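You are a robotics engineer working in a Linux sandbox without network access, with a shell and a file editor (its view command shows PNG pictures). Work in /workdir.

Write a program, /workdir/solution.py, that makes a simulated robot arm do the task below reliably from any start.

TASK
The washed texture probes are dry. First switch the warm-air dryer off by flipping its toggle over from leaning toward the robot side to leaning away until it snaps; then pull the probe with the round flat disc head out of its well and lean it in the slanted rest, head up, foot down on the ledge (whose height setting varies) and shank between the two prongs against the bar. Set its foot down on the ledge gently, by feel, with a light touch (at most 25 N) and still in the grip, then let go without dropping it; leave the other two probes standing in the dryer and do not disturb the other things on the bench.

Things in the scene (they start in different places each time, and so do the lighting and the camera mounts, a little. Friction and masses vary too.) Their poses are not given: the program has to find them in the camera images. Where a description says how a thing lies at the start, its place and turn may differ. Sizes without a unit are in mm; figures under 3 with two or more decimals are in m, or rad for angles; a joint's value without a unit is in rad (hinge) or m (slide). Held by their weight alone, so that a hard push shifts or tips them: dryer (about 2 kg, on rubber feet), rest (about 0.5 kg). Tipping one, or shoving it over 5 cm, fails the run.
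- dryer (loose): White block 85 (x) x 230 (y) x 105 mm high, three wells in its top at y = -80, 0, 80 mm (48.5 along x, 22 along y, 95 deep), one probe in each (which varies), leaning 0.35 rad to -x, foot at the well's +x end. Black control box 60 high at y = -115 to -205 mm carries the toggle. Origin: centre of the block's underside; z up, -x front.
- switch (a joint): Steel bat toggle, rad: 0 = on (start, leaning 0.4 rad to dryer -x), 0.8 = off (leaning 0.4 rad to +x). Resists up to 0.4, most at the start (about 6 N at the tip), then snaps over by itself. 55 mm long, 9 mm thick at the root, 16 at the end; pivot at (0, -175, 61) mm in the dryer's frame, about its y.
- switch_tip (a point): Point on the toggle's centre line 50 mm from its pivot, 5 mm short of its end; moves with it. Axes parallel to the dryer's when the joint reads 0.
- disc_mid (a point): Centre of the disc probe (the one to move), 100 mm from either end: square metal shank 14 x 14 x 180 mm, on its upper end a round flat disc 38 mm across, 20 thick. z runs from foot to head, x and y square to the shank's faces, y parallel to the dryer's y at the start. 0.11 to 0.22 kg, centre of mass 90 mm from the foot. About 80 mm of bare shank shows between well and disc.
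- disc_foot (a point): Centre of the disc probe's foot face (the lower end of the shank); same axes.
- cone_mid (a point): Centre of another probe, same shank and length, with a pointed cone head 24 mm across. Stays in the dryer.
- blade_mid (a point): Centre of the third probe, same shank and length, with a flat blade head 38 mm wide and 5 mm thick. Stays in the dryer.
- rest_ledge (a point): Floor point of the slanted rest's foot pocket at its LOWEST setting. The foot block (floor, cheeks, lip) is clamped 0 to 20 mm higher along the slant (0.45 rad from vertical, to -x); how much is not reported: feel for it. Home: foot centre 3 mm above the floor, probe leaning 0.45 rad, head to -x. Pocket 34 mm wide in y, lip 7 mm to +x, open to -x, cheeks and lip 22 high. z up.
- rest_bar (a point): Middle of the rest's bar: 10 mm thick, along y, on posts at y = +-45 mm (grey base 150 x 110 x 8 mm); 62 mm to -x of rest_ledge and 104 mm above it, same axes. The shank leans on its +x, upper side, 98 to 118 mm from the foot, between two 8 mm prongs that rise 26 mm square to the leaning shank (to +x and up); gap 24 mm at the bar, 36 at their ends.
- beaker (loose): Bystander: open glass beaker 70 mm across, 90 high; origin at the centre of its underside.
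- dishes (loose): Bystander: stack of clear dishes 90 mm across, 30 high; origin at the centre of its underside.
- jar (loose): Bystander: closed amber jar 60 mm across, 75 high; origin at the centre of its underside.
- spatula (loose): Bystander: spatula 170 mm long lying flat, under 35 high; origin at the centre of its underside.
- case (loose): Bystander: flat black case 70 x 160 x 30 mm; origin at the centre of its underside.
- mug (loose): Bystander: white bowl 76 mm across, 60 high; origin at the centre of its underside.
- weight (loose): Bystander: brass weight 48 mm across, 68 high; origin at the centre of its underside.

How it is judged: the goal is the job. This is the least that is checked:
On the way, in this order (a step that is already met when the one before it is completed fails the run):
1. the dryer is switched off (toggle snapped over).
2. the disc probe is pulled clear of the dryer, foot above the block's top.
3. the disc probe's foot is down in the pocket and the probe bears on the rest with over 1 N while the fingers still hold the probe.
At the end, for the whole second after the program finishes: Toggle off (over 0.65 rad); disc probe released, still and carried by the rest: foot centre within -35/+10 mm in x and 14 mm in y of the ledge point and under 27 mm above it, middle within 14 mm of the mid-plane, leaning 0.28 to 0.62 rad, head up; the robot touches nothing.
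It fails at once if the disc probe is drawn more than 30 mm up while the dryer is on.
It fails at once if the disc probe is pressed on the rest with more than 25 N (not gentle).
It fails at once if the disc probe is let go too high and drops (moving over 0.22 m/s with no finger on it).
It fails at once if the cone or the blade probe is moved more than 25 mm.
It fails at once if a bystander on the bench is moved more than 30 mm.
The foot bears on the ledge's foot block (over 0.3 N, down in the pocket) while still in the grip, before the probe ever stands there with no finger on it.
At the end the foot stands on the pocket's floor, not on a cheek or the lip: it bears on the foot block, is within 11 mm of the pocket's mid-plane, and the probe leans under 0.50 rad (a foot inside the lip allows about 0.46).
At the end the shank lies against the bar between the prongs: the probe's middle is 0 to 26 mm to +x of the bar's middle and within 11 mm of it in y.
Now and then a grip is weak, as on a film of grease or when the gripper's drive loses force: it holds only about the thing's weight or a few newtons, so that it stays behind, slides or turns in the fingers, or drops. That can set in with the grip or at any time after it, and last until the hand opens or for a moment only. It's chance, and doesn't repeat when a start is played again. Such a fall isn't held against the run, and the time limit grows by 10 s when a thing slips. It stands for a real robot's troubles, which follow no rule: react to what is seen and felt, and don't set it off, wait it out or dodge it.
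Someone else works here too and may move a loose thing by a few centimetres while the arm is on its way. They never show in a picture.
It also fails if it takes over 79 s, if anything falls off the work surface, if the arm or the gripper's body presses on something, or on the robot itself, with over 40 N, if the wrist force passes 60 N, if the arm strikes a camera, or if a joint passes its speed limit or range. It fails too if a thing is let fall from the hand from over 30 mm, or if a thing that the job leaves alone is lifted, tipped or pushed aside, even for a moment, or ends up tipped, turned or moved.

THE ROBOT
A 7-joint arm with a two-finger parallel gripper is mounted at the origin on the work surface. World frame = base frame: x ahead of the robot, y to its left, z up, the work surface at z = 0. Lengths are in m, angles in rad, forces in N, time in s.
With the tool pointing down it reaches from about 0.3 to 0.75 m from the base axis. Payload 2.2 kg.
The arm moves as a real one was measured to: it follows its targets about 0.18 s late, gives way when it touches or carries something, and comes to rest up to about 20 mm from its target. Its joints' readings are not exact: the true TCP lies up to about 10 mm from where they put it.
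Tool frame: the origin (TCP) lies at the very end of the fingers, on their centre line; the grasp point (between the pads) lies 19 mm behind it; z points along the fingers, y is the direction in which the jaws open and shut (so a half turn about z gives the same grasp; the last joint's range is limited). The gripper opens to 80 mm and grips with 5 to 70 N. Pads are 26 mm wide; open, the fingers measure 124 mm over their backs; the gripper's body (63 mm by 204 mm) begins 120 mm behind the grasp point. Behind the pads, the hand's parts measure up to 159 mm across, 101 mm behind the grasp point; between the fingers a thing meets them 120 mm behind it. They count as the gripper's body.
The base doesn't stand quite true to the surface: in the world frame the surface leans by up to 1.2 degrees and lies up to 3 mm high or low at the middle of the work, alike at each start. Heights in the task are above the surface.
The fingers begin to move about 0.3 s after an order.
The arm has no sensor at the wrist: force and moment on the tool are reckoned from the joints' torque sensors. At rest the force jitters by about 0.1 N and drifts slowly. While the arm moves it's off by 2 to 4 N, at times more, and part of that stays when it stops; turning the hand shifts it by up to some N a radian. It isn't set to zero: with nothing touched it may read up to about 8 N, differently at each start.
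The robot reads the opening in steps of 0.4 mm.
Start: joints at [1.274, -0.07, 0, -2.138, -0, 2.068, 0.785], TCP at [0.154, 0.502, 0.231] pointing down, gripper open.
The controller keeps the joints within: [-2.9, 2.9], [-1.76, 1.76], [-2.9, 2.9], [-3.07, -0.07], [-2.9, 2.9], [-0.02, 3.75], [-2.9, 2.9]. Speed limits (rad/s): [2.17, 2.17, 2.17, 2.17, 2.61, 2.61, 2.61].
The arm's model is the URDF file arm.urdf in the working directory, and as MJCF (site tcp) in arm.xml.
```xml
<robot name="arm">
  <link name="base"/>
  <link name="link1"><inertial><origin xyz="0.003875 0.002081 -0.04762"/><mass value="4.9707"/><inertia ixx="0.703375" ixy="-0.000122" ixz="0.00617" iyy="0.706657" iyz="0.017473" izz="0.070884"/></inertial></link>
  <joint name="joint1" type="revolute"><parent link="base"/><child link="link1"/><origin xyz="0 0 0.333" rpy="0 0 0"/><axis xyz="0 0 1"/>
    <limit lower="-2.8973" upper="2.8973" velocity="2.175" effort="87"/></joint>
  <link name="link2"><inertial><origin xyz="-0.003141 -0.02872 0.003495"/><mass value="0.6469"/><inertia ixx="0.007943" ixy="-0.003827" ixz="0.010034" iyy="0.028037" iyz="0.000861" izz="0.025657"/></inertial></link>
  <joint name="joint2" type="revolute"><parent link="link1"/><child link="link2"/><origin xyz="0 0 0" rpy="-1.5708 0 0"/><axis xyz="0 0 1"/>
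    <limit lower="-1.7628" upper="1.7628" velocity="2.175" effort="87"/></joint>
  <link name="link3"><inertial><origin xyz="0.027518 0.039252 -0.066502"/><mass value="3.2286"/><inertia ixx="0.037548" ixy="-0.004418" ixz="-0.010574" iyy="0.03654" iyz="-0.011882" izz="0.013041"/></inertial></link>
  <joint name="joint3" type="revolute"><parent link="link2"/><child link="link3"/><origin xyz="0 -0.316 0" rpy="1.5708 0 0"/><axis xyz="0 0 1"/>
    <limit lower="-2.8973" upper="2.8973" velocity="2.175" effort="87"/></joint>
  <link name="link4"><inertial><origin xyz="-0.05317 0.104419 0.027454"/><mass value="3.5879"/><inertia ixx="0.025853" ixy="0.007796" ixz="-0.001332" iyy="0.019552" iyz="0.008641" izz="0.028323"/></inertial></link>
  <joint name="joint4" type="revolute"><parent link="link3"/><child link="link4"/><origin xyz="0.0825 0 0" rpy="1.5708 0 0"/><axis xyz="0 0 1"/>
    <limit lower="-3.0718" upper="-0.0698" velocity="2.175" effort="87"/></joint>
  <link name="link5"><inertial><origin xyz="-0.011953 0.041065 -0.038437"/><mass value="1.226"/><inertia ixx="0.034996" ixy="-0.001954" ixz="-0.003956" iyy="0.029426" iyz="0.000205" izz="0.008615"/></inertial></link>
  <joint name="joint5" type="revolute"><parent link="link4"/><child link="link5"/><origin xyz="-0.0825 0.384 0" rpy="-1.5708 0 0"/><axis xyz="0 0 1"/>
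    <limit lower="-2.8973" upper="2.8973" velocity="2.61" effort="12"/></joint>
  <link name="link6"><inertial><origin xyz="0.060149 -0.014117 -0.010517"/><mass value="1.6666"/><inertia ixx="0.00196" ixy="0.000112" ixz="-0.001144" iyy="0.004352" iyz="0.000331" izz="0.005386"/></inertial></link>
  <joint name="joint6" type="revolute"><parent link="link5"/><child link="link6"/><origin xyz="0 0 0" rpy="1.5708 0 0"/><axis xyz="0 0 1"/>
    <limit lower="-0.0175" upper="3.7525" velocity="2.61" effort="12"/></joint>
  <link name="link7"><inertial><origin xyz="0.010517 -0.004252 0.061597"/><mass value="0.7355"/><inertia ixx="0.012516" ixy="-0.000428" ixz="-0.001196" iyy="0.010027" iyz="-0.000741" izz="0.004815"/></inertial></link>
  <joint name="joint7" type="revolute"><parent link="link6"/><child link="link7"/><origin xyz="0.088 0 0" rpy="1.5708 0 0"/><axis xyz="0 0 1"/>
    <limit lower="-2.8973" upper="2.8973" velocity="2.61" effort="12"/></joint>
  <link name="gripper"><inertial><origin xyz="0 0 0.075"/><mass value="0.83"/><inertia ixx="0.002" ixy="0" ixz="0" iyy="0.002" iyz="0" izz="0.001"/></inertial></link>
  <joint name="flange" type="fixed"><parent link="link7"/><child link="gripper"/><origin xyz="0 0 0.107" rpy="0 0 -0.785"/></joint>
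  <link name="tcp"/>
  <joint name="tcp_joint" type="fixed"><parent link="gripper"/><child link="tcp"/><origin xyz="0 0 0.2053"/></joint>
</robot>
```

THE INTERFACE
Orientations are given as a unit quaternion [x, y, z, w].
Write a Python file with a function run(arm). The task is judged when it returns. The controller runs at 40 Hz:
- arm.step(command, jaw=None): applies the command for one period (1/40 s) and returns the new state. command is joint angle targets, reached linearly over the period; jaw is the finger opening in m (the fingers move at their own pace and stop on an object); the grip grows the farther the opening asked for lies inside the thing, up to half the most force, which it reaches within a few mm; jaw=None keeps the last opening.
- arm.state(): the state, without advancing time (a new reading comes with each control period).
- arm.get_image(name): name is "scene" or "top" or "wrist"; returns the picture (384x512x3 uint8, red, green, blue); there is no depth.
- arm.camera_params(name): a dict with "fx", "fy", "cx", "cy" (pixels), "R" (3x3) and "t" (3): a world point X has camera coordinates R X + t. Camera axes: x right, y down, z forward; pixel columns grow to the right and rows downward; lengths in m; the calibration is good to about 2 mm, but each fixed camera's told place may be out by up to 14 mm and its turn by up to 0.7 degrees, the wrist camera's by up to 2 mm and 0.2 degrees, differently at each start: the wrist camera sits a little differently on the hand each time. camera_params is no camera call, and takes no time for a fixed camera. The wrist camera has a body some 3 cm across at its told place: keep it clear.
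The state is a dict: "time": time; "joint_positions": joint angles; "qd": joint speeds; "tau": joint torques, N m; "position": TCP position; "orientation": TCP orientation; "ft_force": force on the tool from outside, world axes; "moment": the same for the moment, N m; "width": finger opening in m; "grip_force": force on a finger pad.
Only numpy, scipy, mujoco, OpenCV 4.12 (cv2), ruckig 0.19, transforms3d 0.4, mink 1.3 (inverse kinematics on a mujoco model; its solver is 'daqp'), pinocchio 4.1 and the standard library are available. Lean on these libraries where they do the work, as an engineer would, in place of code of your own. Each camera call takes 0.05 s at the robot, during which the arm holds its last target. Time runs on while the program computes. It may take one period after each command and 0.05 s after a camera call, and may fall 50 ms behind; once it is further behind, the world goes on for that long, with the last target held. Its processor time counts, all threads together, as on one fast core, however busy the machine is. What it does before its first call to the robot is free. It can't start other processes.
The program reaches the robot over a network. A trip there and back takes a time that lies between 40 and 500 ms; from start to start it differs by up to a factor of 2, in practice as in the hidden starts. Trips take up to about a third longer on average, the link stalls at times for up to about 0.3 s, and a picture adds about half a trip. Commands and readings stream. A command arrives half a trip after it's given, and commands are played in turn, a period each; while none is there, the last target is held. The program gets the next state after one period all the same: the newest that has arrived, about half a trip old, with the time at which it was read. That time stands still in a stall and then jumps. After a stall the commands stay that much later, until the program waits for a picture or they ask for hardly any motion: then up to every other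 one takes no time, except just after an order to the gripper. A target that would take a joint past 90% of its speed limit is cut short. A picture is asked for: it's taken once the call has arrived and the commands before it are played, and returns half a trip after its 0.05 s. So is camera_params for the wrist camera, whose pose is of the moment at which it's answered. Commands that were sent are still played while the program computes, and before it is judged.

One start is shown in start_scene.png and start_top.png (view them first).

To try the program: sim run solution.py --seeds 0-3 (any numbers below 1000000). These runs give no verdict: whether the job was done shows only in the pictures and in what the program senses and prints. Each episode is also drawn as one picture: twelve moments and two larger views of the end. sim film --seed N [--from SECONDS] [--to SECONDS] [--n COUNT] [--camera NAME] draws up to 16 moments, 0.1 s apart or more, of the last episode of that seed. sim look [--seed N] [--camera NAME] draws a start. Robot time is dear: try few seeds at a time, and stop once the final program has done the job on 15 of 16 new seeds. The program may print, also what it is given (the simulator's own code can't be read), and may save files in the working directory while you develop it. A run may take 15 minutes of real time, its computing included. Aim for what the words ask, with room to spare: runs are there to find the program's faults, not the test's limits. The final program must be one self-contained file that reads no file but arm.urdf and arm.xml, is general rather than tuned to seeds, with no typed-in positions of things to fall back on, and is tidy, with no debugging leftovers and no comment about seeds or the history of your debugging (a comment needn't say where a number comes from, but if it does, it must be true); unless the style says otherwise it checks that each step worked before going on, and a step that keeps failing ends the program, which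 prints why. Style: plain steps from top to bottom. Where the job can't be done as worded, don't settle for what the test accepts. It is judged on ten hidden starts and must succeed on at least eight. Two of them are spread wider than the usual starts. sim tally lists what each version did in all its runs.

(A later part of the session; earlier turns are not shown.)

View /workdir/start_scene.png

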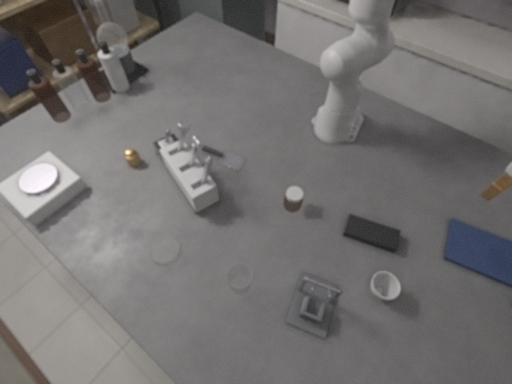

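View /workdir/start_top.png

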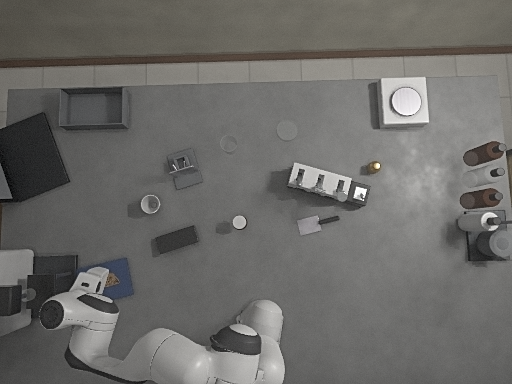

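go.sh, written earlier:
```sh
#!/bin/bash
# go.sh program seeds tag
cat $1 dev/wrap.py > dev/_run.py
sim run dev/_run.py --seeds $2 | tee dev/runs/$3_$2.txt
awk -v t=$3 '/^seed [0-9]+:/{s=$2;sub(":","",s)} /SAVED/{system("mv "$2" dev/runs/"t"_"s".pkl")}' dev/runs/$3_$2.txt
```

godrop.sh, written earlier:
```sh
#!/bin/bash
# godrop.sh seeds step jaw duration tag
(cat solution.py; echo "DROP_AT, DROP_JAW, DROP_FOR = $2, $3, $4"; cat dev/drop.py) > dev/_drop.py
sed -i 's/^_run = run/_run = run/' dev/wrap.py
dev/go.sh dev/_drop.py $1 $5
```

```bash
cd /workdir && cat dev/p1.py
```

```bash
cd /workdir && cat -n dev/p2.py
```

```bash
cd /workdir && ls dev dev/runs pics; cat dev/go.sh dev/godrop.sh; sim tally
```

```text
"""Switch the dryer off, pull out the disc probe and lean it in the slanted rest.

Things are found by fitting their known edges to the pictures: roughly in the top view, then
closely in the wrist view before every fine move. Contacts are made by feel. Poses are 4x4
matrices in the bench's frame, in m; the sizes of things and the offsets given to at() are in mm.
"""
import copy
from itertools import permutations, product

import cv2
import mink
import mujoco
import numpy as np
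from numpy.linalg import inv, norm
from scipy.interpolate import CubicSpline
from scipy.spatial.transform import Rotation

MM = 1e-3


class Failure(Exception):
    """A step did not work and the job cannot go on."""


class Dropped(Exception):
    """The probe has left the fingers."""


# ---------------------------------------------------------------- poses

def at(x=0.0, y=0.0, z=0.0, yaw=0.0, pitch=0.0, roll=0.0):
    T = np.eye(4)
    T[:3, :3] = Rotation.from_euler("ZYX", [yaw, pitch, roll]).as_matrix()
    T[:3, 3] = np.array([x, y, z]) * MM
    return T


def displaced(T, step):
    """T after a step (shift in m, rotation vector) along its own axes."""
    S = np.eye(4)
    S[:3, :3], S[:3, 3] = Rotation.from_rotvec(step[3:]).as_matrix(), step[:3]
    return T @ S


def offset(frame, T):
    """Where T lies in a frame, in mm."""
    return (inv(frame) @ T)[:3, 3] / MM


def apply(T, points):
    return points @ T[:3, :3].T + T[:3, 3]


def yaw_of(T):
    return np.arctan2(T[1, 0], T[0, 0])


def box(T, xs, ys, zs):
    return apply(T, np.array([(x, y, z) for x in xs for y in ys for z in zs]) * MM)


# ---------------------------------------------------------------- the things' edges
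# An edge model has a row for each short piece of edge: its middle (3), its direction (3), how far
# to its left the outline runs (for round rods), and its contrast: +1 where the left side is the
# brighter, -1 where it is the darker, 0 where it may be either.

def line(a, b, contrast=0, step=8.0, radius=0.0):
    a, b = np.array(a, float), np.array(b, float)
    n = max(1, round(norm(b - a) / step))
    middles = a + np.outer((np.arange(n) + 0.5) / n, b - a)
    return np.c_[middles * MM, np.tile([*(b - a) / norm(b - a), radius * MM, contrast], (n, 1))]


def path(corners, z, contrast=0, step=8.0):
    return np.vstack([line((*a, z), (*b, z), contrast, step) for a, b in zip(corners, corners[1:])])


def rectangle(x0, x1, y0, y1, z, contrast=0, step=12.0):
    return path([(x0, y0), (x1, y0), (x1, y1), (x0, y1), (x0, y0)], z, contrast, step)


def arc(radius, z, pieces, reach=np.pi):
    angles = np.linspace(-reach, reach, pieces + 1)
    return path(radius * np.c_[np.cos(angles), np.sin(angles)], z, step=radius)


def rod(a, b, radius, step):
    """A metal rod; it looks dark just inside its outline."""
    return np.vstack([line(a, b, side, step, side * radius) for side in (-1, 1)])


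def moved(T, edges):
    return np.c_[apply(T, edges[:, :3]), edges[:, 3:6] @ T[:3, :3].T, edges[:, 6:]]


# The dryer: the block's top, the wells' far ends and the control box.
WELLS = (-80, 0, 80)
DRYER = np.vstack(
    [rectangle(-42.8, 42.8, -115.5, 115.5, 105, +1),
     path([(-42.5, -125), (-42.5, -205), (42.5, -205), (42.5, -125)], 60, -1, 12)]
    + [path([(-10, y - 11), (24.25, y - 11), (24.25, y + 11), (-10, y + 11)], 105, -1) for y in WELLS])
TOGGLE_END = arc(8, 0, 16)

# The rest, with its origin on the bench under the bar: the dark seam round the base, the bar,
# the prongs, the posts and the cheeks (at their middle setting).
BAR = at(0, 0, 114)
LEDGE = BAR @ at(62, 0, -104)
SLANT = 0.45
REST = np.vstack(
    [rectangle(-51.5, 95, -53.5, 53.5, 8, +1), rectangle(-57.5, 101, -59, 59, 4, -1),
     rod((0, -45, 114), (0, 45, 114), 5.2, 5)]
    + [rod((6, s * 17.5, 117), (23.4, s * 22, 125.3), 4, 4) for s in (-1, 1)]
    + [rod((0, s * 45, 20), (0, s * 45, 104), 4.7, 15) for s in (-1, 1)]
    + [line((30, y, 41), (62, y, 41), contrast, 5) for y, contrast in ((-27, 1), (-17, -1), (17, 1), (27, -1))])
# From the top camera the bar is only a bright stripe and the pocket a dark patch.
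REST_AFAR = np.vstack(
    [rectangle(-50, 94, -52, 52, 8, +1, 8), rectangle(-58, 102, -60, 60, 4, -1, 8),
     rectangle(-4, 4, -45, 45, 114, +1, 5), path([(28, -17), (64, -17), (64, 17), (28, 17)], 41, -1, 5)])

# The probes, with the origin in the middle of the head, z from foot to head and x to its upper side.
# Their edges are chamfered, and the lowest 30 mm of the shank is dark.
FOOT = at(z=-190)
DISC = arc(18.2, 10, 32)
PROBE = np.vstack([DISC, arc(18.3, -9, 10, 0.9),
                   line((7, -6, -187.5), (7, 6, -187.5), step=2), line((7, -6, -160), (7, 6, -160), +1, 1)]
                  + [line((7, y, -188), (7, y, -28), step=10) for y in (-6.6, 6.6)])
PROBE_TOP = PROBE[PROBE[:, 2] > -85 * MM]
CONE = arc(12, -10, 20)
BLADE = np.vstack([rectangle(-2.5, 2.5, -19, 19, 10, step=4)]
                  + [line((2.5, y, -15), (2.5, y, 10), step=6) for y in (-19, 19)])
# The disc probe on the bench, on its disc's rim and its foot's edge, with the foot toward +x.
LYING = at(z=19, pitch=-np.arccos(12 / 190))
PROBE_OUTLINE = np.vstack(
    [line((4, y, -190), (4, y, -14), step=8) for y in (-7, 7)]
    + [line((0, y, -10), (0, y, 10), step=4) for y in (-19, 19)]
    + [arc(19, z, 8, 1.4) for z in (-10, 10)] + [line((4, -7, -190), (4, 7, -190), step=3.5)])


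# ---------------------------------------------------------------- finding edges in a picture

class View:
    """A grey picture with its camera. Hidden parts are NaN."""

    def __init__(self, image, params, camera):
        grey = image.mean(2) / (np.median(image[::4, ::4]) + 20)
        self.grey = cv2.GaussianBlur(grey.astype(np.float32), (0, 0), 0.7)
        self.camera = camera
        self.focal = np.array([params["fx"], params["fy"]])
        self.principal = np.array([params["cx"], params["cy"]])

    def project(self, points):
        p = apply(inv(self.camera), points)
        return p[..., :2] / p[..., 2:] * self.focal + self.principal

    def sample(self, pixels):
        return cv2.remap(self.grey, pixels.astype(np.float32), None, cv2.INTER_LINEAR, borderValue=np.nan)

    def hide(self, points):
        cv2.fillConvexPoly(self.grey, cv2.convexHull(np.rint(self.project(points)).astype(np.int32)), np.nan)

    def hide_fingers(self, image):
        colour = cv2.blur(image, (3, 3)).astype(float)
        orange = (colour[..., 0] > 1.3 * colour[..., 2] + 4).astype(np.uint8)
        orange[:len(orange) // 2] = 0
        orange = cv2.morphologyEx(orange, cv2.MORPH_CLOSE, np.ones((5, 5)))
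        self.grey[cv2.dilate(orange, np.ones((3, 3))) > 0] = np.nan

    def outline(self, poses, edges):
        """The pieces' points, their pixels and their directions in the picture, for one pose or many."""
        turn = np.swapaxes(poses[..., :3, :3], -1, -2)
        points, along = edges[:, :3] @ turn + poses[..., None, :3, 3], edges[:, 3:6] @ turn
        if edges[:, 6].any():
            left = np.cross(self.camera[:3, 3] - points, along)
            points = points + left / norm(left, axis=-1, keepdims=True) * edges[:, 6:7]
        pixels = self.project(points)
        tangent = self.project(points + along * MM) - pixels
        return points, pixels, tangent / norm(tangent, axis=-1, keepdims=True)


def left_of(tangent):
    return tangent[..., ::-1] * [1, -1]


def strength(slope, contrast=0):
    """From 0 to 1: how clear an edge of the expected contrast a brightness slope is."""
    slope = np.nan_to_num(slope)
    slope = np.where(contrast == 0, np.abs(slope), np.maximum(slope * contrast, 0))
    return slope**2 / (slope**2 + 0.025**2)


def agreement(across, along, contrast):
    """Brightness should change across an edge and not along it."""
    return strength(across, contrast) - 0.5 * strength(along)


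def rate(view, poses, edges):
    """How well the picture bears out the edges at each of the poses, up to 1."""
    _, pixels, tangent = view.outline(np.reshape(poses, (-1, 4, 4)), edges)
    across, along = (view.sample(pixels + d / 2) - view.sample(pixels - d / 2) for d in (left_of(tangent), tangent))
    seen = np.isfinite(across).sum(1)
    return agreement(across, along, edges[:, 7]).sum(1) / np.maximum(seen, 0.7 * len(edges))


def search(view, edges, centre, reach, cell, yaws):
    """The best pose on the bench for each of the yaws, best first. Lengths in mm."""
    edges = edges[np.abs(edges[:, 5]) < 0.6]
    margin = int(norm(edges[:, :2], axis=1).max() / MM / cell) + 6
    nx, ny = (2 * int(r / cell) + 1 for r in reach)
    xs, ys = (c + cell * (np.arange(n + 2 * margin) - n // 2 - margin) for c, n in zip(centre, (nx, ny)))
    grid = np.dstack(np.meshgrid(xs, ys, [0.0], indexing="ij"))
    slopes, maps = {}, {}

    def evidence(height, sector, contrast):
        """A map of the level plane at a height: is there an edge heading into this 15 degree sector?"""
        if height not in slopes:
            slopes[height] = np.gradient(view.sample(view.project((grid + [0, 0, height]) * MM)))
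        if (height, sector, contrast) not in maps:
            (gx, gy), (c, s) = slopes[height], np.float32([np.cos(sector * np.pi / 12), np.sin(sector * np.pi / 12)])
            maps[height, sector, contrast] = agreement(gy * c - gx * s, gx * c + gy * s, contrast)
        return maps[height, sector, contrast]

    found = []
    for yaw in yaws:
        turned = moved(at(yaw=yaw), edges)
        heading = np.arctan2(turned[:, 4], turned[:, 3])
        xy = turned[:, :2] + turned[:, 6:7] * np.c_[-np.sin(heading), np.cos(heading)]
        total = np.zeros((nx, ny), np.float32)
        for (i, j), piece, angle in zip(np.rint(xy / MM / cell).astype(int) + margin, turned, heading):
            sector = round(angle * 12 / np.pi) % (24 if piece[7] else 12)
            total += evidence(4 * round(piece[2] / MM / 4), sector, int(piece[7]))[i:i + nx, j:j + ny]
        i, j = np.unravel_index(total.argmax(), total.shape)
        found.append((total[i, j], xs[i + margin], ys[j + margin], yaw))
    return [at(x, y, yaw=yaw) for _, x, y, yaw in sorted(found, reverse=True)]


def refine(view, start, edges, spread):
    """Pull a pose onto the edges next to it. spread: its doubt along (mm) and about (rad) its own axes."""
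    spread = np.array(spread) * np.repeat([MM, 1], 3)
    reach = np.arange(-6, 6.01, 0.25)
    change = np.zeros(6)
    for width in (2.5, 1.8, 1.3, 1.0, 1.0):
        T = displaced(start, change * spread)
        points, pixels, tangent = view.outline(T, edges)
        normal = left_of(tangent)
        rays = pixels[:, None] + normal[:, None] * reach[:, None]
        grey = np.mean([view.sample(rays + k * tangent[:, None]) for k in (-1.5, 0, 1.5)], axis=0)
        clear = strength(grey[:, 4:] - grey[:, :-4], edges[:, 7:])
        peaks = clear[:, 1:-1] * (clear[:, 1:-1] >= clear[:, :-2]) * (clear[:, 1:-1] > clear[:, 2:])
        local = apply(inv(T), points)
        nudged = [view.project(apply(displaced(start, (change + d) * spread), local)) for d in 0.01 * np.eye(6)]
        J = ((nudged - pixels) * normal).sum(2).T / 0.01
        step = np.zeros(6)
        for _ in range(4):
            pull = peaks * np.exp(-0.5 * ((reach[3:-3] - (J @ step)[:, None]) / width) ** 2)
            mass = pull.sum(1) + 1e-9
            weighted = J.T * mass / (mass + 0.3) / 3
            step = np.linalg.solve(weighted @ J + np.eye(6), weighted @ (pull @ reach[3:-3] / mass) - change)
        change += step
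    return displaced(start, change * spread)


def best_fit(view, starts, edges, spread, favour=0.0):
    """Refine each start and return the best pose with its rating; the first may be favoured."""
    fits = [refine(view, T, edges, spread) for T in starts]
    ratings = rate(view, fits, edges)
    best = np.argmax(ratings + favour * (np.arange(len(fits)) == 0))
    return fits[best], ratings[best]


# ---------------------------------------------------------------- the arm
# Identified on this arm from logged motions: it acts as joint springs plus a spring at the
# flange, with dry friction, a small torque bias and some uncompensated weight.
RATE = 40
JOINT_STIFFNESS = np.array([40, 30, 50, 25, 35, 25, 10.0])
JOINT_DAMPING = np.array([4, 6, 5, 5, 3, 2, 1.0])
FLANGE_STIFFNESS = np.repeat([400.0, 15.0], 3)
FLANGE_DAMPING = np.repeat([37.0, 2.0], 3)
FRICTION = np.array([0.75, 1.15, 0.66, 0.96, 0.84, 0.58, 0.50])
TORQUE_BIAS = np.array([0.28, 0.28, 0.09, -0.04, -0.09, 0.18, -0.01])
SPARE_WEIGHT = 2.8
# Calibrated from wrist pictures: the joints' zero errors and the bench's pose in the base frame.
JOINT_ZERO = np.array([0, -1.7, 4.4, -0.3, 26.3, -5.5, -12.6]) * 1e-3
BENCH = at(550, 0, 2.9, pitch=-0.0103, roll=0.0213) @ at(-550)


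class Robot:
    def __init__(self, arm):
        self.arm = arm
        self.model = mujoco.MjModel.from_xml_path("arm.xml")
        self.kinematics = mink.Configuration(self.model)
        self.reach = mink.FrameTask("tcp", "site", position_cost=1.0, orientation_cost=0.5, lm_damping=0.1)
        self.posture = mink.PostureTask(self.model, cost=[0, 0, 6e-3, 0, 2e-3, 0, 0])
        self.posture.set_target(np.zeros(7))
        self.limits = [mink.ConfigurationLimit(self.model, min_distance_from_limits=0.1)]
        self.cameras = {name: arm.camera_params(name) for name in ("top", "wrist")}
        self.state = arm.state()
        self.mount = inv(self.forward(self.joints - JOINT_ZERO)) @ self.told_pose("wrist")
        self.parked = self.goal = self.command = self.joints
        self.friction_side = np.zeros(7)
        self.trim = np.zeros(7)
        self.load = 0.0

    @property
    def joints(self):
        return np.array(self.state["joint_positions"])

    @property
    def tcp(self):
        return self.forward(self.joints)

    @property
    def target(self):
        return self.forward(self.goal)

    @property
    def force(self):
        return np.array(self.state["ft_force"])

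    def forward(self, q):
        self.kinematics.update(q + JOINT_ZERO)
        return inv(BENCH) @ self.kinematics.get_transform_frame_to_world("tcp", "site").as_matrix()

    def solve(self, T, near):
        """Joints that put the tool at T. The last joint goes the long way round if it has to."""
        self.reach.set_target(mink.SE3.from_matrix(BENCH @ T))
        for last in (near[6], -2.0, 2.0):
            self.kinematics.update(np.r_[near[:6], last])
            for _ in range(50):
                step = mink.solve_ik(self.kinematics, [self.reach, self.posture], 1, "daqp", 1e-6, limits=self.limits)
                self.kinematics.integrate_inplace(step, 0.3 / max(np.abs(step).max(), 0.3))
                if np.abs(step).max() < 2e-4:
                    break
            if np.abs(self.reach.compute_error(self.kinematics)).max() < 2e-3:
                return self.kinematics.q - JOINT_ZERO
        raise Failure(f"the pose at {T[:3, 3].round(3)} is out of reach")

    def told_pose(self, name):
        params = self.cameras[name]
        return inv(np.vstack([np.c_[params["R"], params["t"]], [0, 0, 0, 1]]) @ BENCH)

    def look(self, name="wrist"):
        image = self.arm.get_image(name)
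        self.state = self.arm.state()
        view = View(image, self.cameras[name], self.tcp @ self.mount if name == "wrist" else self.told_pose(name))
        if name == "wrist":
            view.hide_fingers(image)
        return view

    def dynamics(self, q):
        """Stiffness, damping and inertia matrices, and the joint torques of 1 N upward at the flange."""
        self.kinematics.update(q)
        data, J, inertia = self.kinematics.data, np.zeros((6, 7)), np.eye(7)
        mujoco.mj_jacBody(self.model, data, J[:3], J[3:], self.model.body("gripper").id)
        mujoco.mj_makeM(self.model, data)
        for row in inertia:
            mujoco.mj_mulM(self.model, data, row, row.copy())
        return (np.diag(JOINT_STIFFNESS) + J.T * FLANGE_STIFFNESS @ J,
                np.diag(JOINT_DAMPING) + J.T * FLANGE_DAMPING @ J, inertia, J[2])

    def track(self, q, speed=np.zeros(7), acceleration=np.zeros(7)):
        """One period: lead q by just enough for the springs to supply the torque that the motion needs."""
        stiffness, damping, inertia, lift = self.dynamics(q)
        torque = (inertia @ acceleration + damping @ speed + FRICTION * self.friction_side
                  + lift * (SPARE_WEIGHT + self.load) - TORQUE_BIAS + self.trim)
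        self.goal, self.command = q, q + np.linalg.solve(stiffness, torque)
        self.state = self.arm.step(self.command)

    def hold(self, seconds=0.0, jaw=None):
        for _ in range(max(1, round(seconds * RATE))):
            self.state = self.arm.step(self.command, jaw)

    def settle(self):
        self.hold(0.1)
        self.arm.camera_params("wrist")  # answered only once the commands on their way have been played
        self.state = self.arm.state()
        for _ in range(RATE // 2):
            if np.abs(self.state["qd"]).max() < 0.01:
                break
            self.hold()

    def follow(self, waypoints, seconds, until=None, ramp=None):
        """Run through joint waypoints, from rest to rest. True if until() cut the motion short."""
        spline = CubicSpline(np.linspace(0, 1, len(waypoints)), waypoints)
        seconds = max(seconds, 1.3 * np.abs(spline(np.linspace(0, 1, 9), 1)).max())
        n = int(seconds * RATE)
        phase = (np.arange(n) + 0.5) / n
        pace = np.sin(np.pi / 2 * np.minimum(1, np.minimum(phase, 1 - phase) / (ramp / seconds if ramp else 0.4))) ** 2
        progress = np.r_[0, 0, np.cumsum(pace) / pace.sum(), 1]
        positions = spline(progress)
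        speeds = np.gradient(positions, axis=0) * RATE
        accelerations = np.gradient(speeds, axis=0) * RATE
        stopped = False
        for q, speed, acceleration, slope in zip(positions, speeds, accelerations, spline(progress, 1)):
            self.friction_side += np.clip(np.clip(slope / 0.001, -1, 1) - self.friction_side, -0.5, 0.5)
            self.track(q, speed, acceleration)
            stopped = bool(until and until())
            if stopped:
                break
        self.track(self.goal)
        return stopped

    def glide(self, T, speed, until=None, ramp=None, straight=True):
        """Send the tool to T at a mean speed in mm/s. True if until() cut the motion short."""
        start, waypoints = self.target, [self.goal]
        change = inv(start) @ T
        step = np.r_[change[:3, 3], Rotation.from_matrix(change[:3, :3]).as_rotvec()]
        distance = max(norm(step[:3]) / MM, 150 * norm(step[3:]))
        n = 1 + int(distance / 50) if straight else 1
        for k in range(1, n + 1):
            waypoints.append(self.solve(displaced(start, step * k / n), waypoints[-1]))
        return self.follow(waypoints, distance / speed + 0.35, until, ramp)

    def move(self, T, speed=150, until=None, straight=True):
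        """Glide through free space, come to rest and learn from the miss."""
        stopped = self.glide(T, speed, until, straight=straight)
        self.settle()
        if not stopped:
            miss = self.dynamics(self.goal)[0] @ (self.goal - self.joints)
            self.trim = np.clip(self.trim + 0.4 * miss, -FRICTION, FRICTION)
        return stopped

    def bump(self, newtons=8.0):
        """A stop condition: the force has changed by this much since now."""
        zero = self.force
        return lambda: norm(self.force - zero) > newtons

    def feel(self, T, speed, newtons):
        """Creep toward T until something holds the hand back. True if something does.

        The force reading wanders, so it only stops the motion. What proves the contact is that
        the hand then stands short of its target.
        """
        direction = (T - self.target)[:3, 3]
        direction /= norm(direction)

        def lag():
            return (self.target - self.tcp)[:3, 3] @ direction / MM

        def resisted():
            return (zero - self.force) @ direction > newtons or lag() - slack > 3 + 0.15 * speed

        slack = lag()
        for _ in range(12):
            zero = self.force
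            stopped = self.glide(T, speed, resisted, ramp=0.15)
            self.settle()
            if lag() - slack > 2 or not stopped:
                break
        return lag() - slack > 2
```

```text
     1	
     2	
     3	# ---------------------------------------------------------------- the job
     4	TRIES = 4
     5	WORKSPACE = (530, 0), (300, 540), 4  # searched in the top view: middle, half sizes and cell
     6	JAW_PUSH, JAW_OPEN, JAW_GRIP, JAW_SWIVEL = 0.004, 0.056, 0.020, 0.0363
     7	PROBE_WEIGHT = 1.6
     8	CARRY_HEIGHT = 160
     9	TOUCH_LEAN = 0.27
    10	# The hand holds the disc at an angle to the shank, which keeps foot, pocket and bar in the camera's view.
    11	GRIP_ANGLE = 0.3
    12	GRIP_DEPTH = 22
    13	
    14	
    15	def tool(frame, x=0.0, y=0.0, z=0.0, tilt=0.0, roll=0.0):
    16	    """The tool pointing down at a point of a frame, tilted toward the frame's +x and +y."""
    17	    return frame @ at(x, y, z, pitch=-tilt, roll=np.pi + roll)
    18	
    19	
    20	def in_hand(x=0.0, depth=GRIP_DEPTH, angle=GRIP_ANGLE):
    21	    """A held probe in the tool's frame."""
    22	    return at(x, 0, -depth, pitch=angle, roll=np.pi)
    23	
    24	
    25	def angle_in_hand(held):
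    26	    return np.arctan2(-held[0, 2], -held[2, 2])
    27	
    28	
    29	def in_well(foot=17.7, side=0.0):
    30	    """A probe in the middle well: its foot that far along it, its shank on the rim, its head to the side."""
    31	    return at(foot, 0, 12.4, pitch=-np.arctan2(foot + 16.8, 92.6), roll=-side / 190) @ inv(FOOT)
    32	
    33	
    34	def in_rest(setting=10.0, short=0.0, side=0.0):
    35	    """A probe in the rest: the ledge at that setting, its foot that far short of the lip, its shank on the bar."""
    36	    foot = LEDGE @ at(-setting * np.sin(SLANT) - short, 0, setting * np.cos(SLANT) + 3)
    37	    x, _, z = offset(foot, BAR)
    38	    return foot @ at(pitch=np.arctan2(x, z) + np.arcsin(12 / np.hypot(x, z)), roll=-side / 190) @ inv(FOOT)
    39	
    40	
    41	# The ways the probe may stand at the start, and the ways it may be found after a slip.
    42	AT_START = np.array([in_well(side=side) for side in range(-8, 9)])
    43	BACK_IN_WELL = np.array([at(yaw=turn) @ in_well(foot, side) for turn, foot, side
    44	                         in product((0, np.pi), np.arange(-17, 18, 0.7), np.arange(-15, 16, 1.5))])
    45	FALLEN_IN_REST = np.array([in_rest(*way) for way in product(range(0, 21, 4), range(0, 31), range(-12, 13, 2))])
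    46	SLIPPED_IN_HAND = np.array([in_hand(*way) for way
    47	                            in product(range(-9, 10, 2), range(0, 47, 2), np.arange(-0.2, 0.7, 0.025))])
    48	
    49	
    50	class Thing:
    51	    """The dryer or the rest, and where it was last seen."""
    52	
    53	    def __init__(self, name, edges, pose):
    54	        self.name, self.edges, self.pose = name, edges, pose
    55	
    56	    def locate(self, view):
    57	        """Find it again, for someone may have moved it. Returns how far it is from where it was, in mm."""
    58	        last = at(*self.pose[:2, 3] / MM, yaw=yaw_of(self.pose))
    59	        for reach in (60, 130):
    60	            yaws = yaw_of(last) + np.arange(-0.24, 0.25, 0.04) * reach / 60
    61	            found = search(view, self.edges, last[:2, 3] / MM, (reach, reach), 2, yaws)[0]
    62	            starts = [last, found, found @ at(5), found @ at(-5)]
    63	            pose, rating = best_fit(view, starts, self.edges, (5, 5, 1.5, 0.003, 0.003, 0.03), favour=0.03)
    64	            if rating > 0.2:
    65	                self.pose = pose
    66	                return norm(offset(last, pose)[:2])
    67	        raise Failure(f"the {self.name} is not to be seen")
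    68	
    69	
    70	class Job:
    71	    def __init__(self, robot):
    72	        self.robot = robot
    73	        self.first_view = self.dryer = self.rest = self.well = self.held = None
    74	
    75	    def say(self, text):
    76	        print(f"{self.robot.state['time']:5.1f} s  {text}")
    77	
    78	    def see(self, thing):
    79	        view = self.robot.look()
    80	        thing.locate(view)
    81	        return view
    82	
    83	    # ---- finding the things and switching off
    84	
    85	    def survey(self):
    86	        """Find the dryer and the rest in the top view, anywhere within the arm's reach."""
    87	        self.first_view = self.robot.look("top")
    88	        view = copy.deepcopy(self.first_view)
    89	        dryer = search(view, DRYER, *WORKSPACE, np.arange(-1.6, 1.61, 0.06))[0]
    90	        view.hide(box(dryer, (-50, 50), (-215, 125), (0, 105)))
    91	        rest = search(view, REST_AFAR, *WORKSPACE, np.arange(-1.6, 1.61, 0.08))[0]
    92	        self.dryer, self.rest = Thing("dryer", DRYER, dryer), Thing("rest", REST, rest)
    93	        self.say(f"dryer near {dryer[:2, 3].round(2)}, rest near {rest[:2, 3].round(2)}")
    94	
    95	    def find_disc(self):
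    96	        """Tell the three heads apart: which order of disc, blade and cone fits the wrist view best?"""
    97	        self.robot.hold(jaw=JAW_PUSH)
    98	        ratings = np.zeros((3, 3))
    99	        for x, tilt in ((-110, 0.35), (-60, 0.1), (-90, 0.2)):
   100	            self.robot.move(tool(self.dryer.pose, x, -10, 270, tilt), 500, straight=False)
   101	            view = self.see(self.dryer)
   102	            for k, well in enumerate(WELLS):
   103	                poses = [self.dryer.pose @ at(dx, well) @ AT_START for dx in range(-2, 3)]
   104	                ratings[:, k] += [rate(view, poses, head).max() for head in (DISC, BLADE, CONE)]
   105	            totals = [max(ratings[(0, 1, 2), order].sum() for order in permutations(range(3)) if order[0] == k)
   106	                      for k in range(3)]
   107	            lead = max(totals) - np.median(totals)
   108	            if lead > 0.3:
   109	                self.well = at(y=WELLS[np.argmax(totals)])
   110	                self.say(f"the disc probe is in the well at y = {WELLS[np.argmax(totals)]} mm (lead {lead:.2f})")
   111	                return
   112	        raise Failure("cannot tell which probe has the disc")
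   113	
   114	    def switch_off(self):
   115	        """Push the toggle past its middle with the closed fingers, the hand leaning away from the probes."""
   116	        robot, dryer = self.robot, self.dryer
   117	
   118	        def finger(x, z):
   119	            return tool(dryer.pose, x, -170 - 0.2 * (z - 82), z, tilt=0.12, roll=0.25)
   120	
   121	        def is_at(T):
   122	            return norm(offset(T, robot.tcp)) < 6
   123	
   124	        robot.glide(finger(-55, 245), 300)
   125	        robot.move(finger(-50, 135), 250, robot.bump(12))
   126	        self.see(dryer)
   127	        for _ in range(TRIES):
   128	            if not is_at(finger(-50, 135)):
   129	                robot.move(finger(-50, 135))
   130	            robot.move(finger(-46, 82), 100, robot.bump())
   131	            self.see(dryer)
   132	            if is_at(finger(-46, 82)):
   133	                blocked = robot.bump(16)
   134	                robot.glide(finger(14, 82), 30, lambda: offset(dryer.pose, robot.tcp)[0] > -12 or blocked(), ramp=0.2)
   135	                robot.move(finger(-50, 135))
   136	            else:
   137	                robot.move(at(z=55) @ robot.target)
   138	            view = self.see(dryer)
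   139	            ends = [dryer.pose @ at(0, -175, 61, pitch=lean) @ at(z=47, pitch=-lean) for lean in (-0.4, 0.4)]
   140	            on, off = (best_fit(view, [end], TOGGLE_END, (1, 1, 0, 0, 0, 0))[1] for end in ends)
   141	            if off > max(on + 0.08, 0.2):
   142	                self.say(f"the dryer is off (toggle rated {off:.2f} off, {on:.2f} on)")
   143	                robot.glide(finger(-55, 250), 300)
   144	                return
   145	        raise Failure("the toggle did not snap over")
   146	
   147	    # ---- holding the probe
   148	
   149	    @property
   150	    def probe(self):
   151	        return self.robot.tcp @ self.held
   152	
   153	    def close_on_disc(self):
   154	        """Close the fingers. True if they hold something of the disc's width, firmly."""
   155	        self.robot.hold(0.65, JAW_GRIP)
   156	        self.robot.settle()
   157	        state = self.robot.state
   158	        self.say(f"gripped {state['width'] / MM:.1f} mm with {state['grip_force']:.0f} N")
   159	        return 0.031 < state["width"] < 0.040 and state["grip_force"] > 20
   160	
   161	    def let_go(self):
   162	        self.robot.load = 0.0
   163	        self.robot.hold(0.7, JAW_OPEN)
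   164	
   165	    def lost(self):
   166	        return self.robot.state["width"] < 0.030
   167	
   168	    def carry(self, T, speed, until=lambda: False, straight=True, stop=True):
   169	        """Move with the probe in hand. True if until() cut the motion short."""
   170	        go = self.robot.move if stop else self.robot.glide
   171	        stopped = go(T, speed, lambda: self.lost() or until(), straight=straight)
   172	        if self.lost():
   173	            raise Dropped
   174	        return stopped
   175	
   176	    def see_held(self, favour=0.08):
   177	        """Look how the probe lies in the fingers now. Returns the view with the probe hidden."""
   178	        view, tcp = self.robot.look(), self.robot.tcp
   179	        if self.lost():
   180	            raise Dropped
   181	        # Even a firm grip lets the probe turn a little when it is pressed on something.
   182	        starts = [self.probe @ at(pitch=turn) for turn in (0, -0.025, 0.025)]
   183	        firm, rating = best_fit(view, starts, PROBE, (0.5, 1, 0.5, 0, 0.01, 0), favour=0.02)
   184	        self.held[:3, :3], self.held[1, 3] = (inv(tcp) @ firm)[:3, :3], offset(tcp, firm)[1] * MM
   185	        # Sliding across the pads looks much like sliding along them, but is the less likely.
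   186	        ways = tcp @ at(y=self.held[1, 3] / MM) @ SLIPPED_IN_HAND
   187	        across = np.abs(SLIPPED_IN_HAND[:, 0, 3] - self.held[0, 3]) / MM
   188	        start = ways[np.argmax(rate(view, ways, PROBE[::2]) - 0.012 * across)]
   189	        slipped, better = best_fit(view, [start], PROBE, (0.7, 0.3, 1.5, 0, 0.03, 0))
   190	        self.say(f"held {rating:.2f} {better:.2f} {offset(tcp, firm).round(1)} {angle_in_hand(self.held):.3f} {offset(tcp, slipped).round(1)} {angle_in_hand(inv(tcp) @ slipped):.3f}")  # DEV
   191	        if better > rating + favour:
   192	            self.held = inv(tcp) @ slipped
   193	            self.say(f"the disc now lies {-self.held[2, 3] / MM:.0f} mm deep in the fingers, "
   194	                     f"at {angle_in_hand(self.held):.2f} rad")
   195	        view.hide(box(self.probe, (-8, 8), (-9, 9), (-192, 0)))
   196	        view.hide(box(self.probe, (-20, 20), (-21, 21), (-10, 10)))
   197	        return view
   198	
   199	    def foot_at(self, frame, x, y, z):
   200	        """The tool's pose, about upright, that puts the held probe's foot at a point of a frame."""
   201	        upright = tool(np.eye(4), tilt=min(0.0, TOUCH_LEAN - angle_in_hand(self.held)))
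   202	        return frame @ at(*np.array([x, y, z]) - (upright @ self.held @ FOOT)[:3, 3] / MM) @ upright
   203	
   204	    # ---- taking the probe
   205	
   206	    def grip_standing(self, holder, likeliest, ways, least_rating):
   207	        """Grip the disc of a probe that stands in the holder in one of these ways. False if none is seen."""
   208	        robot, standing = self.robot, likeliest
   209	
   210	        def grasp(back=0.0):
   211	            return holder.pose @ standing @ inv(in_hand()) @ at(z=-back)
   212	
   213	        robot.hold(jaw=JAW_OPEN)
   214	        for _ in range(2 * TRIES):
   215	            robot.move(grasp(70), 250, straight=False)
   216	            view = self.see(holder)
   217	            starts = holder.pose @ np.array([standing, ways[rate(view, holder.pose @ ways, PROBE_TOP).argmax()]])
   218	            probe, rating = best_fit(view, starts, PROBE_TOP, (1.5, 1.5, 1, 0, 0, 0), favour=0.05)
   219	            standing = inv(holder.pose) @ probe
   220	            self.say(f"disc at {offset(likeliest, standing).round(1)} rating {rating:.2f}")  # DEV
   221	            if rating < least_rating:
   222	                return False
   223	            if norm(offset(grasp(70), robot.tcp)) > 7:
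   224	                continue
   225	            robot.move(grasp(), 80, robot.bump())
   226	            self.see(holder)
   227	            if norm(offset(grasp(), robot.tcp)) < 5:
   228	                held = inv(robot.tcp) @ holder.pose @ standing
   229	                if self.close_on_disc():
   230	                    self.held = in_hand(held[0, 3] / MM, -held[2, 3] / MM, angle_in_hand(held))
   231	                    robot.load = PROBE_WEIGHT
   232	                    return True
   233	                self.let_go()
   234	            robot.glide(robot.target @ at(z=-70), 120)
   235	        raise Failure("cannot get a grip on the disc")
   236	
   237	    def draw_out(self):
   238	        """Pull the probe out of its well, a little steeper than it leans so that it comes off the rim."""
   239	        self.carry(at(*135 * (0.85 * self.probe[:3, 2] + [0, 0, 0.15])) @ self.robot.target, 110, self.robot.bump(15))
   240	        self.see_held()
   241	        if offset(self.dryer.pose, self.probe @ FOOT)[2] < 107:
   242	            raise Failure("the probe is stuck in its well")
   243	        self.say("the probe is clear of the dryer")
   244	
   245	    def pass_other_probes(self):
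   246	        """Out in front of the other two probes, and along to the dryer's end on the rest's side."""
   247	        dryer = self.dryer.pose
   248	        x, z = offset(dryer, self.probe)[0], offset(dryer, self.probe @ FOOT)[2]
   249	        self.carry(at(*dryer[:3, :3] @ [-145 - x, 0, CARRY_HEIGHT - z]) @ self.robot.target, 150, stop=False)
   250	        end = 150 * np.sign(offset(dryer, self.rest.pose)[1])
   251	        self.carry(self.foot_at(dryer, -95, end, CARRY_HEIGHT), 250, straight=False, stop=False)
   252	
   253	    # ---- seating the probe
   254	
   255	    def over_pocket(self, height):
   256	        """The foot that high over the lowest ledge; the last 50 mm run along the slant, a little short of the lip."""
   257	        return self.foot_at(self.rest.pose @ LEDGE, -5 - min(height, 50) * np.tan(SLANT), 0, height + 2)
   258	
   259	    def line_up(self):
   260	        """By sight, bring the foot to just above the pocket. False if that has to start over."""
   261	        robot = self.robot
   262	        for _ in range(TRIES):
   263	            self.carry(self.over_pocket(CARRY_HEIGHT - 10), 250, straight=False)
   264	            self.rest.locate(self.see_held())
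   265	            if norm(offset(self.over_pocket(CARRY_HEIGHT - 10), robot.tcp)) < 14:
   266	                break
   267	        for _ in range(TRIES):
   268	            blocked = self.carry(self.over_pocket(48), 100, robot.bump())
   269	            shift = self.rest.locate(self.see_held())
   270	            if blocked or shift > 8:
   271	                return False
   272	            if norm(offset(self.over_pocket(48), robot.tcp)) < 3:
   273	                break
   274	        return norm(offset(self.over_pocket(48), robot.tcp)) < 6
   275	
   276	    def still_in_pocket(self):
   277	        """Look: has the rest stayed put, and is the foot between the cheeks at a ledge's height?"""
   278	        shift = self.rest.locate(self.see_held())
   279	        x, y, z = offset(self.rest.pose @ LEDGE, self.probe @ FOOT)
   280	        self.say(f"foot {x + z * np.tan(SLANT):.1f} {y:.1f} {z:.1f} shift {shift:.1f}")  # DEV
   281	        return shift < 5 and abs(x + z * np.tan(SLANT)) < 16 and abs(y) < 8 and -6 < z < 28
   282	
   283	    def press_down(self, T, speed, newtons):
   284	        """Feel for the ledge. True if the foot bears on it, even if a weak grip lets the probe slide up."""
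   285	        depth = -self.held[2, 3] / MM
   286	        felt = self.robot.feel(T, speed, newtons)
   287	        self.say(f"felt {felt}")  # DEV
   288	        return self.still_in_pocket() and (felt or -self.held[2, 3] / MM > depth + 4)
   289	
   290	    def set_foot_down(self):
   291	        return self.press_down(self.over_pocket(-14), 18, 2.5)
   292	
   293	    def lean_on_bar(self):
   294	        """Turn the probe about its foot until the bar is felt. True if foot and shank both bear."""
   295	        robot = self.robot
   296	        heel = self.probe @ FOOT @ at(-7)
   297	        x, _, lever = offset(heel, self.rest.pose @ BAR)
   298	        upright = at(z=-3) @ robot.tcp
   299	
   300	        def leaning(beyond_bar):
   301	            return heel @ at(pitch=(x + 5 - beyond_bar) / lever) @ inv(heel) @ upright
   302	
   303	        robot.load = 0.0
   304	        robot.glide(leaning(-4), 40)
   305	        robot.settle()
   306	        felt = robot.feel(leaning(10), 15, 1.5)
   307	        bears = self.press_down(at(*-12 * self.probe[:3, 2]) @ robot.target, 15, 1.5)
   308	        x, y, _ = offset(self.probe, self.rest.pose @ BAR)
   309	        gap = -x - 12
   310	        self.say(f"bar {felt} gap {gap:.1f} y {y:.1f}")  # DEV
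   311	        return bears and gap < (6 if felt else 3) and abs(y) < 7
   312	
   313	    def lift_from_rest(self):
   314	        self.robot.load = PROBE_WEIGHT
   315	        self.carry(at(*30 * (0.7 * self.probe[:3, 2] + [0, 0, 0.3])) @ self.robot.target, 80, stop=False)
   316	        height = offset(self.rest.pose, self.robot.target @ self.held @ FOOT)[2]
   317	        self.carry(at(z=CARRY_HEIGHT - height) @ self.robot.target, 150, stop=False)
   318	
   319	    def seat_in_rest(self):
   320	        for _ in range(TRIES):
   321	            if self.line_up() and self.set_foot_down() and self.lean_on_bar():
   322	                self.say("the foot bears on the ledge and the shank on the bar")
   323	                return
   324	            self.say("not seated; lifting the probe to try again")
   325	            self.lift_from_rest()
   326	        raise Failure("cannot seat the probe in the rest")
   327	
   328	    def release(self):
   329	        probe = self.probe
   330	        self.let_go()
   331	        self.robot.move(self.robot.tcp @ at(z=-70), 100)
   332	        poses = [probe @ at(*shift) for shift in product(range(-6, 7), range(-6, 7), (-3, 0, 3))]
   333	        rating = rate(self.robot.look(), poses, PROBE).max()
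   334	        if rating < 0.22:
   335	            raise Failure("the probe did not stay in the rest")
   336	        self.say(f"done: the probe leans in the rest (rated {rating:.2f})")
   337	
   338	    # ---- after a slip
   339	
   340	    def find_on_bench(self):
   341	        """Park the arm, see what has changed in the top view, and check the likeliest places from close by."""
   342	        robot, edges = self.robot, moved(LYING, PROBE_OUTLINE)
   343	        robot.follow([robot.goal, robot.parked], 1.6)
   344	        robot.settle()
   345	        change = robot.look("top")
   346	        change.grey -= self.first_view.grey
   347	        for _ in range(3):
   348	            guess = search(change, edges, *WORKSPACE, np.arange(-np.pi, np.pi, 0.05))[0]
   349	            change.hide(box(guess, (-10, 190), (-15, 15), (10,)))
   350	            x, y, _ = offset(np.eye(4), guess @ at(90))
   351	            robot.move(tool(at(x, y, yaw=np.arctan2(y, x)), -50, 0, 260), 500, straight=False)
   352	            view = robot.look()
   353	            starts = [search(view, edges, end[:2, 3] / MM, (60, 60), 2, yaw_of(end) + np.arange(-0.15, 0.16, 0.025))[0]
   354	                      for end in (guess, guess @ at(180, yaw=np.pi))]
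   355	            probe, rating = best_fit(view, np.array(starts) @ LYING, PROBE_OUTLINE, (3, 3, 3, 0.03, 0.01, 0))
   356	            self.say(f"lying at {probe[:3, 3].round(3)} rating {rating:.2f}")  # DEV
   357	            if rating > 0.4:
   358	                return probe
   359	        raise Failure("the dropped probe is not to be found on the bench")
   360	
   361	    def take_from_bench(self, probe):
   362	        """Grip the lying probe's disc lightly and raise it, so that it swivels upright in the fingers."""
   363	        robot = self.robot
   364	
   365	        def disc():
   366	            """At the disc's centre, level, with x toward the foot."""
   367	            return at(*probe[:3, 3] / MM, yaw=np.arctan2(-probe[1, 2], -probe[0, 2]))
   368	
   369	        for well in WELLS:
   370	            x, y, _ = offset(disc(), self.dryer.pose @ at(y=well) @ in_well())
   371	            if at(y=well)[1, 3] != self.well[1, 3] and -55 < x < 45 and abs(y) < 115:
   372	                raise Failure("the dropped probe lies too close to the other probes")
   373	        robot.move(tool(disc(), -5, 0, 240), 400, straight=False)
   374	        robot.move(tool(disc(), -5, 0, 70), 200, robot.bump())
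   375	        view = robot.look()
   376	        poses = [probe @ at(0, y, z, roll=turn) for y, z, turn in product(range(-6, 7), range(-6, 7), (-0.03, 0, 0.03))]
   377	        start = poses[rate(view, poses, PROBE_OUTLINE).argmax()]
   378	        probe = refine(view, start, PROBE_OUTLINE, (3, 2, 2, 0.02, 0.01, 0))
   379	        robot.move(tool(disc(), -5, 0, -16), 80, robot.bump())
   380	        robot.hold(0.8, JAW_SWIVEL)
   381	        self.say(f"light grip {robot.state['grip_force']:.1f} at {probe[:3, 3].round(3)}")  # DEV
   382	        # The foot stays on the bench while the head swings up over it and the hand turns to meet the shank.
   383	        foot, waypoints = disc() @ at(190, 0, -12), [robot.goal]
   384	        for part in np.linspace(0.2, 1, 5):
   385	            head = foot @ at(pitch=0.7 * part - 1.5) @ inv(FOOT)
   386	            waypoints.append(robot.solve(head @ inv(in_hand(5, 16, 1.5 + (GRIP_ANGLE - 1.5) * part)), waypoints[-1]))
   387	        robot.follow(waypoints, 2.2)
   388	        if not self.close_on_disc():
   389	            raise Dropped
   390	        self.held, robot.load = in_hand(3, 11), PROBE_WEIGHT
   391	        self.carry(at(z=CARRY_HEIGHT) @ robot.target, 150)
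   392	        self.see_held(favour=0)
   393	        self.say("picked the probe up from the bench")
   394	
   395	    def take_again(self):
   396	        """Look for a slipped probe in its well or in the rest, if the hand is over one, else on the bench."""
   397	        robot = self.robot
   398	        where = self.probe @ FOOT
   399	        self.let_go()
   400	        robot.glide(at(z=max(30, 260 - robot.target[2, 3] / MM)) @ robot.target, 250)
   401	        if norm(offset(self.dryer.pose @ self.well, where)[:2]) < 70:
   402	            if self.grip_standing(self.dryer, self.well @ in_well(), self.well @ BACK_IN_WELL, 0.36):
   403	                self.draw_out()
   404	                self.pass_other_probes()
   405	                return
   406	        elif norm(offset(self.rest.pose @ LEDGE, where)[:2]) < 70:
   407	            if self.grip_standing(self.rest, in_rest(), FALLEN_IN_REST, 0.36):
   408	                self.see_held(favour=0)
   409	                self.lift_from_rest()
   410	                return
   411	        robot.glide(at(z=30) @ robot.target, 250)
   412	        self.take_from_bench(self.find_on_bench())
   413	
   414	    def take(self):
   415	        if not self.grip_standing(self.dryer, self.well @ in_well(), self.well @ AT_START, 0.2):
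   416	            raise Failure("the disc is not where it was seen")
   417	        self.draw_out()
   418	        self.pass_other_probes()
   419	
   420	
   421	def run(arm):
   422	    job = Job(Robot(arm))
   423	    try:
   424	        job.survey()
   425	        job.find_disc()
   426	        job.switch_off()
   427	        for attempt in range(TRIES):
   428	            try:
   429	                job.take_again() if attempt else job.take()
   430	                job.seat_in_rest()
   431	                job.release()
   432	                return
   433	            except Dropped:
   434	                job.say("the probe slipped out of the fingers")
   435	        raise Failure("the probe keeps slipping")
   436	    except Failure as reason:
   437	        job.say(f"stopped: {reason}")
```

```text
dev:
_drop.py
_run.py
a.png
b.png
bundle.py
c.png
cal.npy
calib.py
d.png
draw.py
drop.py
e1.pkl
e1_fit.png
e1_x.npy
e2.pkl
e2_fit.png
e2_x.npy
explore1.py
explore2.py
fake.py
go.sh
godrop.sh
load.py
p1.py
p2.py
plot.py
robot.py
runs
show.py
sysid.py
t1.py
t10.py
t2.py
t3.py
t4.py
t5.py
t6.py
t7.py
t8.py
t9.py
task.py
top
tr.py
v1.py
v1sol.py
v2.py
v2sol.py
v3.py
v4.py
v5.py
vis.py
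wrap.py

dev/runs:
a_2.pkl
a_2.txt
b_3-5.txt
b_3.pkl
b_4.pkl
b_5.pkl
c_6-9.txt
c_6.pkl
c_7.pkl
c_8.pkl
c_9.pkl
d_7.txt
e_10.pkl
e_10.txt
e_11.pkl
e_11.txt
f_12.pkl
f_12.txt
f_13.pkl
f_13.txt
f_14.pkl
f_14.txt

pics:
film_10_6.png
film_10_7.png
film_10_8.png
film_10_9.png
film_11_7.png
film_12_10.png
film_13_11.png
film_14_12.png
film_15_13.png
film_16_14.png
film_1_0.png
film_2_2.png
film_3_2.png
film_6_3.png
film_6_4.png
film_6_5.png
look_1.png
look_10.png
look_11.png
look_12.png
look_13.png
look_2.png
look_3.png
look_4.png
look_5.png
look_6.png
look_7.png
look_8.png
look_9.png
part_0_2.png
#!/bin/bash
# go.sh program seeds tag
cat $1 dev/wrap.py > dev/_run.py
sim run dev/_run.py --seeds $2 | tee dev/runs/$3_$2.txt
awk -v t=$3 '/^seed [0-9]+:/{s=$2;sub(":","",s)} /SAVED/{system("mv "$2" dev/runs/"t"_"s".pkl")}' dev/runs/$3_$2.txt
#!/bin/bash
# godrop.sh seeds step jaw duration tag
(cat solution.py; echo "DROP_AT, DROP_JAW, DROP_FOR = $2, $3, $4"; cat dev/drop.py) > dev/_drop.py
sed -i 's/^_run = run/_run = run/' dev/wrap.py
dev/go.sh dev/_drop.py $1 $5
version 1, dev/explore1.py: 1 runs, on seeds 0; peak wrist force 1 N, highest fall 0 mm, largest shift of a thing to be left alone 0 mm
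version 2, dev/explore2.py: 1 runs, on seeds 2; peak wrist force 4 N, highest fall 0 mm, largest shift of a thing to be left alone 0 mm
version 3, dev/_run.py: 1 runs, on seeds 2; peak wrist force 10 N, highest fall 0 mm, largest shift of a thing to be left alone 0 mm
version 4, dev/_run.py: 3 runs, on seeds 3-5; peak wrist force 10 N, highest fall 0 mm, largest shift of a thing to be left alone 0 mm
version 5, dev/_run.py: 4 runs, on seeds 6-9; peak wrist force 10 N, highest fall 0 mm, largest shift of a thing to be left alone 0 mm
version 6, dev/_run.py: 1 runs, on seeds 7; peak wrist force 9 N, highest fall 129 mm, largest shift of a thing to be left alone 0 mm
version 7, dev/_run.py: 1 runs, on seeds 10; peak wrist force 11 N, highest fall 86 mm, largest shift of a thing to be left alone 8 mm
version 8, dev/_run.py: 1 runs, on seeds 11; peak wrist force 10 N, highest fall 14 mm, largest shift of a thing to be left alone 0 mm
version 9, dev/_run.py: 1 runs, on seeds 12; peak wrist force 11 N, highest fall 0 mm, largest shift of a thing to be left alone 0 mm
version 10, dev/_run.py: 1 runs, on seeds 13; peak wrist force 10 N, highest fall 9 mm, largest shift of a thing to be left alone 0 mm
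version 11, dev/_run.py: 1 runs, on seeds 14; peak wrist force 10 N, highest fall 13 mm, largest shift of a thing to be left alone 0 mm
The program as it stands hasn't run.
```

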